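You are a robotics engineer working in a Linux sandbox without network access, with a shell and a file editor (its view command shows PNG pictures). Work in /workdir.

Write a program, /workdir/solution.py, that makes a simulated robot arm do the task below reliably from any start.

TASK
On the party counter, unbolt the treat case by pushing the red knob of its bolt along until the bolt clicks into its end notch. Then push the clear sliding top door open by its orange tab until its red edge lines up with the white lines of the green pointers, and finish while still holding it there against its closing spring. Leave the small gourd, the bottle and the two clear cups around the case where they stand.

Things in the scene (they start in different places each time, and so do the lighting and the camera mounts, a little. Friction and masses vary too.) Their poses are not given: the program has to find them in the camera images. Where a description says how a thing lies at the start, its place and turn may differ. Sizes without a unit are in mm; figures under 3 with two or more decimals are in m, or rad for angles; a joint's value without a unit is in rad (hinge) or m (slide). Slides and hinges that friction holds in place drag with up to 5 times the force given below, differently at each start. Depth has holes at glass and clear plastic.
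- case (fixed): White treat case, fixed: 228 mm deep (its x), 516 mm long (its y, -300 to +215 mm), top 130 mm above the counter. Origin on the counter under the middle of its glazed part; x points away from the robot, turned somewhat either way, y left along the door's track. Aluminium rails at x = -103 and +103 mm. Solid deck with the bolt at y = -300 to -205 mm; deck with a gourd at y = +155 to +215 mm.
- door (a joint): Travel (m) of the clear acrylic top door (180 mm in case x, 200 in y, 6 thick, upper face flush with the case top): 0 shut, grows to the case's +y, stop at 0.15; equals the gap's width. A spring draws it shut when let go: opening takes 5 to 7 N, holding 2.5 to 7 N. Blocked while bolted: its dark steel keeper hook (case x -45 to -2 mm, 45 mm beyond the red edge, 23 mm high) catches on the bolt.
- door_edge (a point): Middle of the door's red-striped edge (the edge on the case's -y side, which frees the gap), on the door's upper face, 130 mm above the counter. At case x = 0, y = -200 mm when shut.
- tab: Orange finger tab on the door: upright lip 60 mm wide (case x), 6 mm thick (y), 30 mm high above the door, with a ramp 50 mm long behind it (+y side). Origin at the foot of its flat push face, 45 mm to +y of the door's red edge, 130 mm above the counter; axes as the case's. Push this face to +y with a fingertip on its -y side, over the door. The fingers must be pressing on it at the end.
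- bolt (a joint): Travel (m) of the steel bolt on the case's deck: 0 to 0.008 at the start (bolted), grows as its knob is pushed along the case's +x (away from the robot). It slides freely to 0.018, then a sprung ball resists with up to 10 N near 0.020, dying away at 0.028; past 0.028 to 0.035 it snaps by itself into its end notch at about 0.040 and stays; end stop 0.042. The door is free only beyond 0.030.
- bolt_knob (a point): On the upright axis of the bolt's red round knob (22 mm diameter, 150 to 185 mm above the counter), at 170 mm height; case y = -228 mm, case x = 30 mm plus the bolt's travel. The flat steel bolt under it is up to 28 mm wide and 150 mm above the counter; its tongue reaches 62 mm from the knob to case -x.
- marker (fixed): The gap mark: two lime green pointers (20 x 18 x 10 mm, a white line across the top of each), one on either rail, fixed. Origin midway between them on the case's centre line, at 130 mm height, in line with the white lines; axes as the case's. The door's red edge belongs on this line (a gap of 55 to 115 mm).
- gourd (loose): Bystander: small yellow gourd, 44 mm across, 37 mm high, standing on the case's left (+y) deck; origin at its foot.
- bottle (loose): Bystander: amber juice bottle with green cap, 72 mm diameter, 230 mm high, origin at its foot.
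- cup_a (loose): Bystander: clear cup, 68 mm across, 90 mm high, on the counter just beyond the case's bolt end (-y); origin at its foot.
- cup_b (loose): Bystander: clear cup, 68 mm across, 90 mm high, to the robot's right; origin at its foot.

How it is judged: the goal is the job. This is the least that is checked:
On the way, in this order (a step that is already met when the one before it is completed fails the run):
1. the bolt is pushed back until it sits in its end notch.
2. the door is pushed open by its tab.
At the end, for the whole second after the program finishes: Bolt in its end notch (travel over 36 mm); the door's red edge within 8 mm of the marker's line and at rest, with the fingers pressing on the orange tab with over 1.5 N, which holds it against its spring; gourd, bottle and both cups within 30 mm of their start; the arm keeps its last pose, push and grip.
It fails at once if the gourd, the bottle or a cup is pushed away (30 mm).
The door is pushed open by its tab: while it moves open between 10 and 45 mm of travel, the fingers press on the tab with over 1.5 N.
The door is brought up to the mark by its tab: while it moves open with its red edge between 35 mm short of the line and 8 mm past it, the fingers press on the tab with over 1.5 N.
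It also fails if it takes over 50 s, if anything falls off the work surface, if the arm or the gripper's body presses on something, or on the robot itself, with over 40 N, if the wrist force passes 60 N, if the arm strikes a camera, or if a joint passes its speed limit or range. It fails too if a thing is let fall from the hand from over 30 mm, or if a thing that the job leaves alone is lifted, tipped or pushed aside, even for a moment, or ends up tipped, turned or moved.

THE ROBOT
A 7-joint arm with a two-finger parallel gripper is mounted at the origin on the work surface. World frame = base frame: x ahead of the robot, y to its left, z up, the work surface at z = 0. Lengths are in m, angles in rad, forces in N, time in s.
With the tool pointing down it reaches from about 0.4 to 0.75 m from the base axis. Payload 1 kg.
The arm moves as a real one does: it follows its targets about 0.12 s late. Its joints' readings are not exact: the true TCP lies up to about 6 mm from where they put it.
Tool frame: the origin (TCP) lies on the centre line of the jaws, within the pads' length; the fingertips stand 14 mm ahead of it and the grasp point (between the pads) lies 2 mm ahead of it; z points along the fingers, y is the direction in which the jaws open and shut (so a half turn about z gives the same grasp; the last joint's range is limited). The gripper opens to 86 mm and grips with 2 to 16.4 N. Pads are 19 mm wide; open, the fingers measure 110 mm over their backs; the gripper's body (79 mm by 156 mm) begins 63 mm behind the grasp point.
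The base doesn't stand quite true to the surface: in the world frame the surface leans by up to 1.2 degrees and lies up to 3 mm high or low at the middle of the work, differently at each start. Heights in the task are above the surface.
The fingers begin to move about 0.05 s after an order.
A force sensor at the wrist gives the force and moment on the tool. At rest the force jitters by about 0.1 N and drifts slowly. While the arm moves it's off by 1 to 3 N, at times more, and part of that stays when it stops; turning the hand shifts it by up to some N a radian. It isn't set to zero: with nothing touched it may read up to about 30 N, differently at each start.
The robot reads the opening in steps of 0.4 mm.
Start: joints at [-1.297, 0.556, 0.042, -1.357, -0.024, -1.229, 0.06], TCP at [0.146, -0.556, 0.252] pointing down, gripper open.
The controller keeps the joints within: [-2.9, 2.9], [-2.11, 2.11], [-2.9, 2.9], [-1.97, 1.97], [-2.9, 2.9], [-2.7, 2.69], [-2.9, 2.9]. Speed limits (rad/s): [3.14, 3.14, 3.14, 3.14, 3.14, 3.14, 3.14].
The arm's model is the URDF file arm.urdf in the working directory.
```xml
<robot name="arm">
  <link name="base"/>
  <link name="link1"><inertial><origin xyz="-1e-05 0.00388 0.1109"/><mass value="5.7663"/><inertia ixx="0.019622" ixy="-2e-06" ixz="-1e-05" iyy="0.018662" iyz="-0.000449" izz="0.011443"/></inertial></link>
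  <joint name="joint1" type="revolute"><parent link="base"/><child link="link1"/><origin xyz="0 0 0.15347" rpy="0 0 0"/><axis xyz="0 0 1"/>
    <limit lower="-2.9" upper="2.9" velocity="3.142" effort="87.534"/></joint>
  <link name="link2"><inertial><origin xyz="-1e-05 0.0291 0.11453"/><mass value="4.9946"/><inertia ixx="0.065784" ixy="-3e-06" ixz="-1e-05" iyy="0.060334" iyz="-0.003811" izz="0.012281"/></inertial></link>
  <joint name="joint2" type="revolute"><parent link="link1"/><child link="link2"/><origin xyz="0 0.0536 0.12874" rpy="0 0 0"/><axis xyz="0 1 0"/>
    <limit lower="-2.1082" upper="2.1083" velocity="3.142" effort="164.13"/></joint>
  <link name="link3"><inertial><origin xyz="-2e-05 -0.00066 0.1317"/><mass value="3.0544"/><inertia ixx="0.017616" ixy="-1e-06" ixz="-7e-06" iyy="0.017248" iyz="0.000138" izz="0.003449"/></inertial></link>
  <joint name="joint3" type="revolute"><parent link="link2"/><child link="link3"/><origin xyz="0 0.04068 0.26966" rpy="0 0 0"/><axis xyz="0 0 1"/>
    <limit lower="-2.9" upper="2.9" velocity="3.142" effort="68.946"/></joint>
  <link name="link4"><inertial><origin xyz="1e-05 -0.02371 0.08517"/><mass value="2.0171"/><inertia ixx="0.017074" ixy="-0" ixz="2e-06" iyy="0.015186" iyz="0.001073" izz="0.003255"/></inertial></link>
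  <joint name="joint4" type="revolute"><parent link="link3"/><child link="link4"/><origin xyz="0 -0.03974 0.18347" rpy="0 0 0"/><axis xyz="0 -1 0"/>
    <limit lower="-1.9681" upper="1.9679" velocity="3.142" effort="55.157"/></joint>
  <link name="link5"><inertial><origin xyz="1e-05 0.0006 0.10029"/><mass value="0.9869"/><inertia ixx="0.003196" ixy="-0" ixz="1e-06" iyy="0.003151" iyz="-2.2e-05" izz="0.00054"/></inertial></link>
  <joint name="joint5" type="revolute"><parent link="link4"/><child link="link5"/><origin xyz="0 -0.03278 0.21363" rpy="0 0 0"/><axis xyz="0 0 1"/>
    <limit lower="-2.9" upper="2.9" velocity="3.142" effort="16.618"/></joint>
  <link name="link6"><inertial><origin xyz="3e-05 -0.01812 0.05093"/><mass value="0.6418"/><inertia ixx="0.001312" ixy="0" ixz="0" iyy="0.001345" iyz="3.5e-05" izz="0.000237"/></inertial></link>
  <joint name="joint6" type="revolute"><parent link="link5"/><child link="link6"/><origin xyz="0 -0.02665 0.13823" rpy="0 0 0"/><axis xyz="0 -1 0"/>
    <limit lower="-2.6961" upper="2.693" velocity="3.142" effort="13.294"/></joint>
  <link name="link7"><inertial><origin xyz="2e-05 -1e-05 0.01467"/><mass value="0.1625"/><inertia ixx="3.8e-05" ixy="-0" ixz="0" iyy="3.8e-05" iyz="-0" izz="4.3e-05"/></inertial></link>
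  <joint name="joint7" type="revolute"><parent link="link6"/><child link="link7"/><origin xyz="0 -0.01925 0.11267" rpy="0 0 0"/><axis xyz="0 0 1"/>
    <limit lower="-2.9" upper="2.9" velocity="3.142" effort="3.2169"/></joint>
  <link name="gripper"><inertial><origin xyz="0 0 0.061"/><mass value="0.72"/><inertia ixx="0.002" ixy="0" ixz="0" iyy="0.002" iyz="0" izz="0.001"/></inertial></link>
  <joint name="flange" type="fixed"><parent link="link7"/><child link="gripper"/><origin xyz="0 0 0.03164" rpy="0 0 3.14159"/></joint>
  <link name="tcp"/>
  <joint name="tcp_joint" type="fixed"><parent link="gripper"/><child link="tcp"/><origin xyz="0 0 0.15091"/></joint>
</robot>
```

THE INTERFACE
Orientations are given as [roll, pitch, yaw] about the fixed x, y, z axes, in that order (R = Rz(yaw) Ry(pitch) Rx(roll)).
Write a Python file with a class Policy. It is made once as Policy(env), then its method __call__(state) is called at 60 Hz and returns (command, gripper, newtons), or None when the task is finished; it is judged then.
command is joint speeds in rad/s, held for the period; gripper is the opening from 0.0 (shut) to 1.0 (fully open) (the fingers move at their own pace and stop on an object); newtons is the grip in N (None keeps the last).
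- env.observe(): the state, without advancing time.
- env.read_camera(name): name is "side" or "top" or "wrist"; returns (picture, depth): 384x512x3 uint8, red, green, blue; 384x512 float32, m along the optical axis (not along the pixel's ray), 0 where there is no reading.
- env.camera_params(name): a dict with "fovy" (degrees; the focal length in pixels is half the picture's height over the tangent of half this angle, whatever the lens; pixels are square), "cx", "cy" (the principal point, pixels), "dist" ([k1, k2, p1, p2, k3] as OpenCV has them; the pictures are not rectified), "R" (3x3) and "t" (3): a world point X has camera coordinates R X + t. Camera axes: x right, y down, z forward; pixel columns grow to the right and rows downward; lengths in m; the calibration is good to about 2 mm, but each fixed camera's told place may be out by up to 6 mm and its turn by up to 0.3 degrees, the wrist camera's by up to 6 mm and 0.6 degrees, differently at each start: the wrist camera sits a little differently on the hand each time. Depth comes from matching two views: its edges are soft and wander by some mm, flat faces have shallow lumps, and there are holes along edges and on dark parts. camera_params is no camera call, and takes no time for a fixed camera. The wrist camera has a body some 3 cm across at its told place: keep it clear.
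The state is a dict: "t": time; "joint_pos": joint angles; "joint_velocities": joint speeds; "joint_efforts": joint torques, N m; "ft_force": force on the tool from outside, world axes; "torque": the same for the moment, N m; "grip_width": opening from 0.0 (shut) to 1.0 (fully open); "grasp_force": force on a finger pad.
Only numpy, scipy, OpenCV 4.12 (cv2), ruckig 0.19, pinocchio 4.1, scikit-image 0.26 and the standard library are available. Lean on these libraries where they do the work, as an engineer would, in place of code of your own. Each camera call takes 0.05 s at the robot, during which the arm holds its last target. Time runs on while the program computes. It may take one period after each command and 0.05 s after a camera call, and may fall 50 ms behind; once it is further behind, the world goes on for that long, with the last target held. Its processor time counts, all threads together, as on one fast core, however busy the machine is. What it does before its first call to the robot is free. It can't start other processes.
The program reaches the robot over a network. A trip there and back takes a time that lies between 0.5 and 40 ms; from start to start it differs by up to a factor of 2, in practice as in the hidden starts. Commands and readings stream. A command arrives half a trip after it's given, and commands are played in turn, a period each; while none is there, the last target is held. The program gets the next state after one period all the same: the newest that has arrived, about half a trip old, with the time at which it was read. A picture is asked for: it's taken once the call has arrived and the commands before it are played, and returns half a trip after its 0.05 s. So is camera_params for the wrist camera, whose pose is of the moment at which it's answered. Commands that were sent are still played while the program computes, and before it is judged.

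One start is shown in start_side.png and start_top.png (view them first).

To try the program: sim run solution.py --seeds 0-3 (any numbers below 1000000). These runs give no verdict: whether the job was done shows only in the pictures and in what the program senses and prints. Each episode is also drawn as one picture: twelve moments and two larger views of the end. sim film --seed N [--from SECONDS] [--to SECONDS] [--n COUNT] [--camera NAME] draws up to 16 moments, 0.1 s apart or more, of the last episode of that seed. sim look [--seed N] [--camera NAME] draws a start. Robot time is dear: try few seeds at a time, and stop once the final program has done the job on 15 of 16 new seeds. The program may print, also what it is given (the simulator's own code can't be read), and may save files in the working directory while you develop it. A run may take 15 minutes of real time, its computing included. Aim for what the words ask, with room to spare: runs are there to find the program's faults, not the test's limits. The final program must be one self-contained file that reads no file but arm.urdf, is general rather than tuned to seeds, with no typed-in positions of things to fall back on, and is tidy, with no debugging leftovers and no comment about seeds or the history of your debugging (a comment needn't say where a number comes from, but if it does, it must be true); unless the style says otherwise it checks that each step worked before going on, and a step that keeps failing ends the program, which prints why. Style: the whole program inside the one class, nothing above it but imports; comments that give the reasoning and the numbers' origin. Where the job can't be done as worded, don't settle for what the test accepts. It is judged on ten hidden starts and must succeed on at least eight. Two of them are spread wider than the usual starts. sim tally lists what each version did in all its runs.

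View /workdir/start_side.png

View /workdir/start_top.png

```bash
cd /workdir; ls -la; sim --help; sim run --help; sim look --help; sim film --help; nproc; python -V
```

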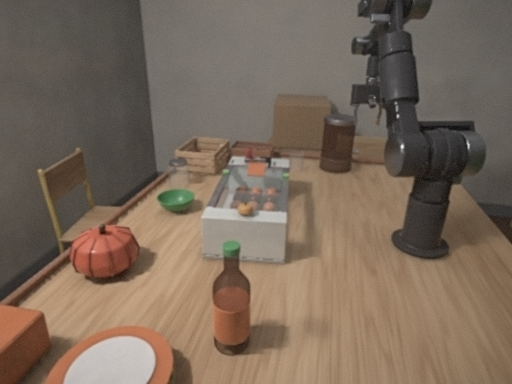

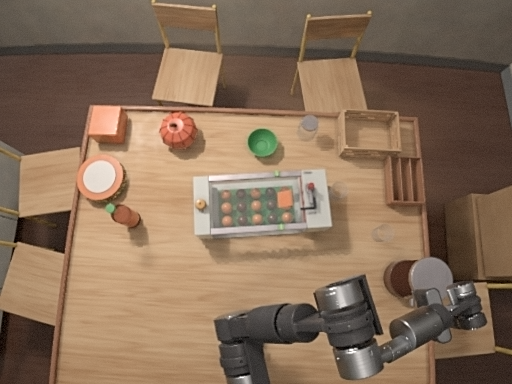

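```text
total 544
drwxr-xr-x  3 agent agent   4096 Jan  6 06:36 .
drwxr-xr-x 23 root  root    4096 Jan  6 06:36 ..
-rw-r--r--  1 agent agent   3485 Jan  1  1970 arm.urdf
drwxr-xr-x  2 agent agent   4096 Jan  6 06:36 pics
-rw-r--r--  1 agent agent 256926 Jan  1  1970 start_side.png
-rw-r--r--  1 agent agent 282096 Jan  1  1970 start_top.png
usage: sim [-h] {run,look,film,tally} ...

positional arguments:
  {run,look,film,tally}

options:
  -h, --help            show this help message and exit
usage: sim run [-h] [--seeds SEEDS] [--film] program

positional arguments:
  program

options:
  -h, --help     show this help message and exit
  --seeds SEEDS
  --film
usage: sim look [-h] [--seed SEED] [--camera CAMERA]

options:
  -h, --help       show this help message and exit
  --seed SEED
  --camera CAMERA
usage: sim film [-h] [--seed SEED] [--from START] [--to STOP] [--n N]
                [--camera CAMERA]

options:
  -h, --help       show this help message and exit
  --seed SEED
  --from START
  --to STOP
  --n N
  --camera CAMERA
4
Python 3.13.15
```

```bash
cd /workdir; ls pics; sim look --seed 1; sim look --seed 2 --camera wrist; sim look --seed 3 --camera top; sim tally; python -c "
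import cv2
a=cv2.imread('start_top.png');cv2.imwrite('/tmp/a.png',cv2.resize(a[150:260,180:400],None,fx=5,fy=5,interpolation=cv2.INTER_CUBIC))"
```

View /tmp/a.png

```text
picture: /workdir/pics/look_1.png
picture: /workdir/pics/look_2.png
picture: /workdir/pics/look_3.png
no runs yet
```

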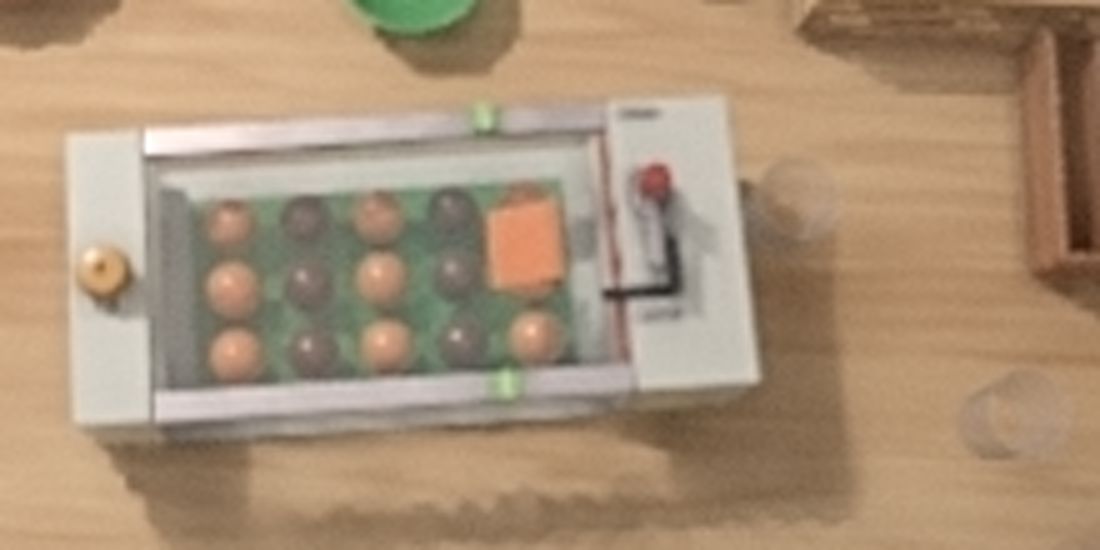

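View /workdir/pics/look_1.png

View /workdir/pics/look_2.png

View /workdir/pics/look_3.png

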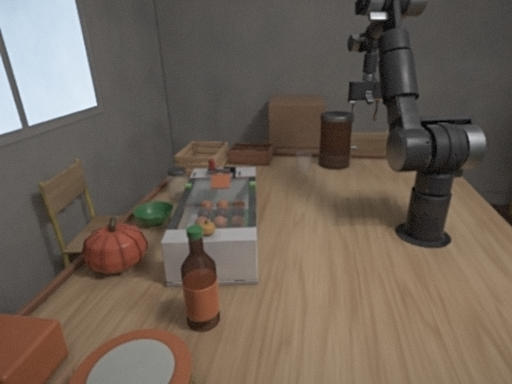

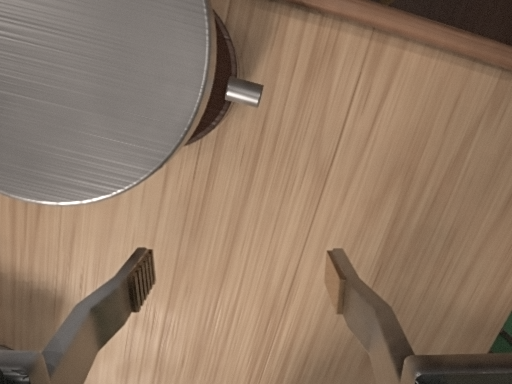

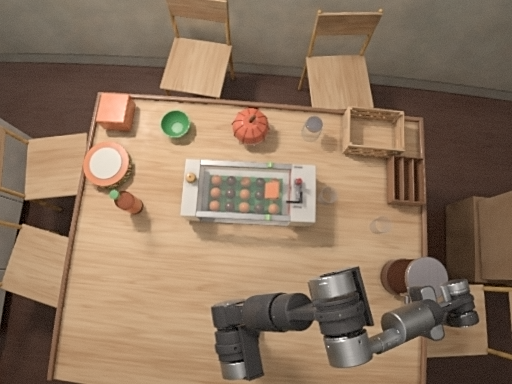

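```bash
cd /workdir; mkdir -p dev data; cat > dev/cap.py <<'E'
import numpy as np, pickle, time
class Policy:
    def __init__(s, env):
        d={'state':env.observe()}
        for c in ('top','side','wrist'):
            d[c]=(*env.read_camera(c), env.camera_params(c))
            print(c,d[c][2])
        print(d['state'])
        pickle.dump(d,open('data/cap_%d.pkl'%time.time_ns(),'wb'))
    def __call__(s,st): return None
E
sim run dev/cap.py --seeds 0-5; ls data
```

```text
seed 0: ran (1.46 s)
  peaks (forces smoothed over 0.04 s; joint_speed as a share of its limit): {'wrist_N': 0.14, 'joint_speed': 0.0}
  printed:
    top {'fovy': 61.02759488918511, 'cx': 252.21547209844869, 'cy': 201.10045093508538, 'dist': array([-0.08574459,  0.        ,  0.        ,  0.        ,  0.        ]), 'R': array([[-0.0226641 , -0.9996536 , -0.01337982],
           [-0.97356195,  0.02511134, -0.22703864],
           [ 0.22729598,  0.00788045, -0.97379384]]), 't': array([-0.02494037,  0.52856192,  1.2403172 ])}
    side {'fovy': 56.627743977981616, 'cx': 257.9475621594612, 'cy': 187.18017911717726, 'dist': array([0.03662772, 0.        , 0.        , 0.        , 0.        ]), 'R': array([[-0.98268092, -0.18454493,  0.01677442],
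           [-0.08729763,  0.38119244, -0.92036485],
           [ 0.16345438, -0.90588934, -0.39070087]]), 't': array([0.49789299, 0.16875601, 1.07847112])}
    wrist {'fovy': 61.35859340233987, 'cx': 255.48971585528594, 'cy': 194.95086829817302, 'dist': array([-0.03965378,  0.        ,  0.        ,  0.        ,  0.        ]), 'R': array([[-0.96675361, -0.25570222, -0.00195931],
           [-0.24518588,  0.9247637 ,  0.29102576],
           [-0.07260403,  0.28183059, -0.95671321]]), 't': array([-0.00876512,  0.51011555,  0.5497935 ])}
    {'t': 0.0, 'joint_pos': array([-1.29736616,  0.55587177,  0.04355303, -1.36553602, -0.02157407,
           -1.22934133,  0.06030411]), 'joint_velocities': array([-0.00596779, -0.00069195, -0.00379945, -0.00038181, -0.00224439,
            0.00087569,  0.00027382]), 'joint_efforts': array([-1.79046056e-01, -3.96926156e+01, -1.74365301e+00,  9.08449779e+00,
           -6.45098476e-01, -6.92790299e-02,  2.70429832e-02]), 'ft_force': array([  3.32934404,   6.32002302, -10.58100025]), 'torque': array([ 0.21265304, -0.01529444,  0.0550048 ]), 'grasp_force': 0.0, 'grip_width': 1.0016366612111294}
seed 1: ran (1.46 s)
  peaks (forces smoothed over 0.04 s; joint_speed as a share of its limit): {'wrist_N': 0.89, 'joint_speed': 0.01}
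  printed:
    top {'fovy': 61.02759488918511, 'cx': 252.21547209844869, 'cy': 201.10045093508538, 'dist': array([-0.08574459,  0.        ,  0.        ,  0.        ,  0.        ]), 'R': array([[-3.70920100e-02, -9.99278001e-01, -8.22555149e-03],
           [-9.75167936e-01,  3.79930491e-02, -2.18183467e-01],
           [ 2.18338452e-01, -7.15692736e-05, -9.75873104e-01]]), 't': array([-1.25556119e-03,  5.26054315e-01,  1.26624372e+00])}
    side {'fovy': 56.627743977981616, 'cx': 257.9475621594612, 'cy': 187.18017911717726, 'dist': array([0.03662772, 0.        , 0.        , 0.        , 0.        ]), 'R': array([[-0.98639777, -0.16433312, -0.00375166],
           [-0.06075386,  0.38568825, -0.92062671],
           [ 0.15273643, -0.9078762 , -0.3904259 ]]), 't': array([0.50264964, 0.14968042, 1.10243433])}
    wrist {'fovy': 61.35859340233987, 'cx': 255.48971585528594, 'cy': 194.95086829817302, 'dist': array([-0.03965378,  0.        ,  0.        ,  0.        ,  0.        ]), 'R': array([[-0.96696919, -0.25488516, -0.00203305],
           [-0.24430517,  0.92449746,  0.29260797],
           [-0.07270188,  0.28343958, -0.95623033]]), 't': array([-0.0085875 ,  0.51340658,  0.54851514])}
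    {'t': 0.0, 'joint_pos': array([-1.29783849,  0.56653071,  0.04356447, -1.35826734, -0.02148629,
           -1.22939854,  0.06029852]), 'joint_velocities': array([-0.00199744,  0.010822  ,  0.00353099, -0.00497187,  0.00224058,
            0.00397747,  0.00025743]), 'joint_efforts': array([ 4.44958027e-01, -2.97371512e+01, -1.53109891e+00,  1.24654344e+01,
           -5.82807414e-01, -8.00912781e-02,  2.68227317e-02]), 'ft_force': array([ 0.91933693, -6.08137133, -2.72997328]), 'torque': array([ 0.01795209, -0.01889944,  0.02378067]), 'grasp_force': 0.0, 'grip_width': 1.0016366612111294}
seed 2: ran (1.46 s)
  peaks (forces smoothed over 0.04 s; joint_speed as a share of its limit): {'wrist_N': 1.55, 'joint_speed': 0.01}
  printed:
    top {'fovy': 61.02759488918511, 'cx': 252.21547209844869, 'cy': 201.10045093508538, 'dist': array([-0.08574459,  0.        ,  0.        ,  0.        ,  0.        ]), 'R': array([[-0.08655575, -0.99618264, -0.01132478],
           [-0.96835332,  0.08679794, -0.23400419],
           [ 0.23409388, -0.00928802, -0.97216963]]), 't': array([0.01007892, 0.53180593, 1.26031778])}
    side {'fovy': 56.627743977981616, 'cx': 257.9475621594612, 'cy': 187.18017911717726, 'dist': array([0.03662772, 0.        , 0.        , 0.        , 0.        ]), 'R': array([[-0.98174347, -0.19019714, -0.00219075],
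           [-0.07615194,  0.40357667, -0.91177122],
           [ 0.17430041, -0.89495862, -0.41069264]]), 't': array([0.51088197, 0.16284839, 1.10544451])}
    wrist {'fovy': 61.35859340233987, 'cx': 255.48971585528594, 'cy': 194.95086829817302, 'dist': array([-0.03965378,  0.        ,  0.        ,  0.        ,  0.        ]), 'R': array([[-0.96674763, -0.25572508, -0.00192538],
           [-0.24442052,  0.92174485,  0.30107316],
           [-0.07521725,  0.29153236, -0.9535991 ]]), 't': array([-0.00870444,  0.50718988,  0.54892701])}
    {'t': 0.0, 'joint_pos': array([-1.29716222,  0.56682397,  0.04393989, -1.36640819, -0.02115548,
           -1.22942241,  0.0603015 ]), 'joint_velocities': array([-2.88620504e-03,  1.06419759e-02,  1.07010783e-03, -7.69392866e-03,
            1.30939618e-03,  7.77622265e-05,  2.38834915e-04]), 'joint_efforts': array([-3.25943935e-01, -2.94517792e+01, -1.79733289e+00,  9.00521602e+00,
           -6.42742852e-01, -8.65787442e-02, -4.48489784e-03]), 'ft_force': array([-0.24963252, -2.271085  , -9.09531376]), 'torque': array([ 0.04132047, -0.13272238,  0.03005678]), 'grasp_force': 0.0, 'grip_width': 1.0016366612111294}
seed 3: ran (1.46 s)
  peaks (forces smoothed over 0.04 s; joint_speed as a share of its limit): {'wrist_N': 1.57, 'joint_speed': 0.01}
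  printed:
    top {'fovy': 61.02759488918511, 'cx': 252.21547209844869, 'cy': 201.10045093508538, 'dist': array([-0.08574459,  0.        ,  0.        ,  0.        ,  0.        ]), 'R': array([[ 0.08357235, -0.99649371,  0.0039927 ],
           [-0.97135843, -0.08235741, -0.22289024],
           [ 0.22243755,  0.01474912, -0.97483537]]), 't': array([-0.05319847,  0.50288974,  1.26372109])}
    side {'fovy': 56.627743977981616, 'cx': 257.9475621594612, 'cy': 187.18017911717726, 'dist': array([0.03662772, 0.        , 0.        , 0.        , 0.        ]), 'R': array([[-0.98371945, -0.17936982, -0.01106864],
           [-0.05407577,  0.35418002, -0.93361251],
           [ 0.1713822 , -0.91781424, -0.35811333]]), 't': array([0.48239816, 0.16835575, 1.09451048])}
    wrist {'fovy': 61.35859340233987, 'cx': 255.48971585528594, 'cy': 194.95086829817302, 'dist': array([-0.03965378,  0.        ,  0.        ,  0.        ,  0.        ]), 'R': array([[-0.96665917, -0.25605795, -0.00209306],
           [-0.24479138,  0.92166554,  0.30101463],
           [-0.07514809,  0.29149091, -0.95361723]]), 't': array([-0.00864094,  0.50729919,  0.54887671])}
    {'t': 0.0, 'joint_pos': array([-1.29688106,  0.56693655,  0.04412224, -1.36632578, -0.02105631,
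           -1.22932051,  0.06030348]), 'joint_velocities': array([-0.00467352,  0.01074288, -0.0003386 , -0.00720199,  0.00021861,
           -0.00124148, -0.00015744]), 'joint_efforts': array([ -0.71056698, -29.76959193,  -1.96481833,   8.89622095,
            -0.66205762,  -0.03363593,   0.03247322]), 'ft_force': array([3.00020554, 0.03110404, 0.36449712]), 'torque': array([-0.00591477, -0.04368099,  0.01669826]), 'grasp_force': 0.0, 'grip_width': 1.0016366612111294}
seed 4: ran (1.47 s)
  peaks (forces smoothed over 0.04 s; joint_speed as a share of its limit): {'wrist_N': 1.49, 'joint_speed': 0.01}
  printed:
    top {'fovy': 61.02759488918511, 'cx': 252.21547209844869, 'cy': 201.10045093508538, 'dist': array([-0.08574459,  0.        ,  0.        ,  0.        ,  0.        ]), 'R': array([[ 0.07631163, -0.99706105,  0.00676723],
           [-0.97175592, -0.07589147, -0.22345227],
           [ 0.22330913,  0.01047591, -0.97469138]]), 't': array([-0.05767677,  0.52514412,  1.27007895])}
    side {'fovy': 56.627743977981616, 'cx': 257.9475621594612, 'cy': 187.18017911717726, 'dist': array([0.03662772, 0.        , 0.        , 0.        , 0.        ]), 'R': array([[-0.98929805, -0.14475609,  0.01830431],
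           [-0.07409375,  0.39033366, -0.91768717],
           [ 0.12569602, -0.90922236, -0.39688185]]), 't': array([0.47992807, 0.17175203, 1.09721272])}
    wrist {'fovy': 61.35859340233987, 'cx': 255.48971585528594, 'cy': 194.95086829817302, 'dist': array([-0.03965378,  0.        ,  0.        ,  0.        ,  0.        ]), 'R': array([[-0.96690391, -0.25513468, -0.00176803],
           [-0.24378505,  0.9218026 ,  0.30141138],
           [-0.07527072,  0.29186686, -0.95349256]]), 't': array([-0.0088134 ,  0.50706773,  0.54889235])}
    {'t': 0.0, 'joint_pos': array([-1.29776865,  0.56695218,  0.04372636, -1.36632951, -0.02133338,
           -1.22934021,  0.06029697]), 'joint_velocities': array([-0.0011034 ,  0.00988182,  0.00174268, -0.00761639,  0.00258783,
            0.00142563,  0.0002095 ]), 'joint_efforts': array([ 3.60173157e-01, -2.98274595e+01, -1.66790977e+00,  8.93120423e+00,
           -6.18350823e-01, -7.54512942e-02, -1.13147569e-02]), 'ft_force': array([-7.51579114, -0.66787441, -2.25084201]), 'torque': array([-0.02500748,  0.19706115,  0.08156773]), 'grasp_force': 0.0, 'grip_width': 1.0016366612111294}
seed 5: ran (1.46 s)
  peaks (forces smoothed over 0.04 s; joint_speed as a share of its limit): {'wrist_N': 0.13, 'joint_speed': 0.0}
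  printed:
    top {'fovy': 61.02759488918511, 'cx': 252.21547209844869, 'cy': 201.10045093508538, 'dist': array([-0.08574459,  0.        ,  0.        ,  0.        ,  0.        ]), 'R': array([[-0.09290558, -0.99547094, -0.02015328],
           [-0.97017484,  0.09505916, -0.22298997],
           [ 0.22389579, -0.0011648 , -0.97461239]]), 't': array([0.01419204, 0.51907616, 1.25204219])}
    side {'fovy': 56.627743977981616, 'cx': 257.9475621594612, 'cy': 187.18017911717726, 'dist': array([0.03662772, 0.        , 0.        , 0.        , 0.        ]), 'R': array([[-0.9847057 , -0.17198959, -0.02782573],
           [-0.04183726,  0.38846178, -0.92051458],
           [ 0.16912816, -0.9052718 , -0.3897161 ]]), 't': array([0.49606092, 0.16402991, 1.09382271])}
    wrist {'fovy': 61.35859340233987, 'cx': 255.48971585528594, 'cy': 194.95086829817302, 'dist': array([-0.03965378,  0.        ,  0.        ,  0.        ,  0.        ]), 'R': array([[-0.96673566, -0.25576996, -0.0019741 ],
           [-0.24524898,  0.92472259,  0.29110319],
           [-0.07262996,  0.28190398, -0.95668962]]), 't': array([-0.00872898,  0.51005933,  0.54980563])}
    {'t': 0.0, 'joint_pos': array([-1.29728251,  0.55587195,  0.04356085, -1.36557429, -0.02155128,
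           -1.22938374,  0.06029856]), 'joint_velocities': array([-5.72688796e-03, -1.21533428e-03, -2.93885146e-03, -7.38928156e-04,
           -2.29437965e-03, -1.00122725e-03, -6.40145503e-05]), 'joint_efforts': array([-2.50267909e-01, -3.95540974e+01, -1.74243781e+00,  9.07924025e+00,
           -6.62569317e-01, -6.23081954e-02,  3.89085018e-02]), 'ft_force': array([ 1.4133741 , -7.42165692, -1.46304035]), 'torque': array([-0.5011245 , -0.04472685, -0.23579594]), 'grasp_force': 0.0, 'grip_width': 1.0016366612111294}
6 run
cap_1799217478230944053.pkl
cap_1799217478855818726.pkl
cap_1799217479305692879.pkl
cap_1799217480070832416.pkl
cap_1799217485360077421.pkl
cap_1799217486142926940.pkl
```

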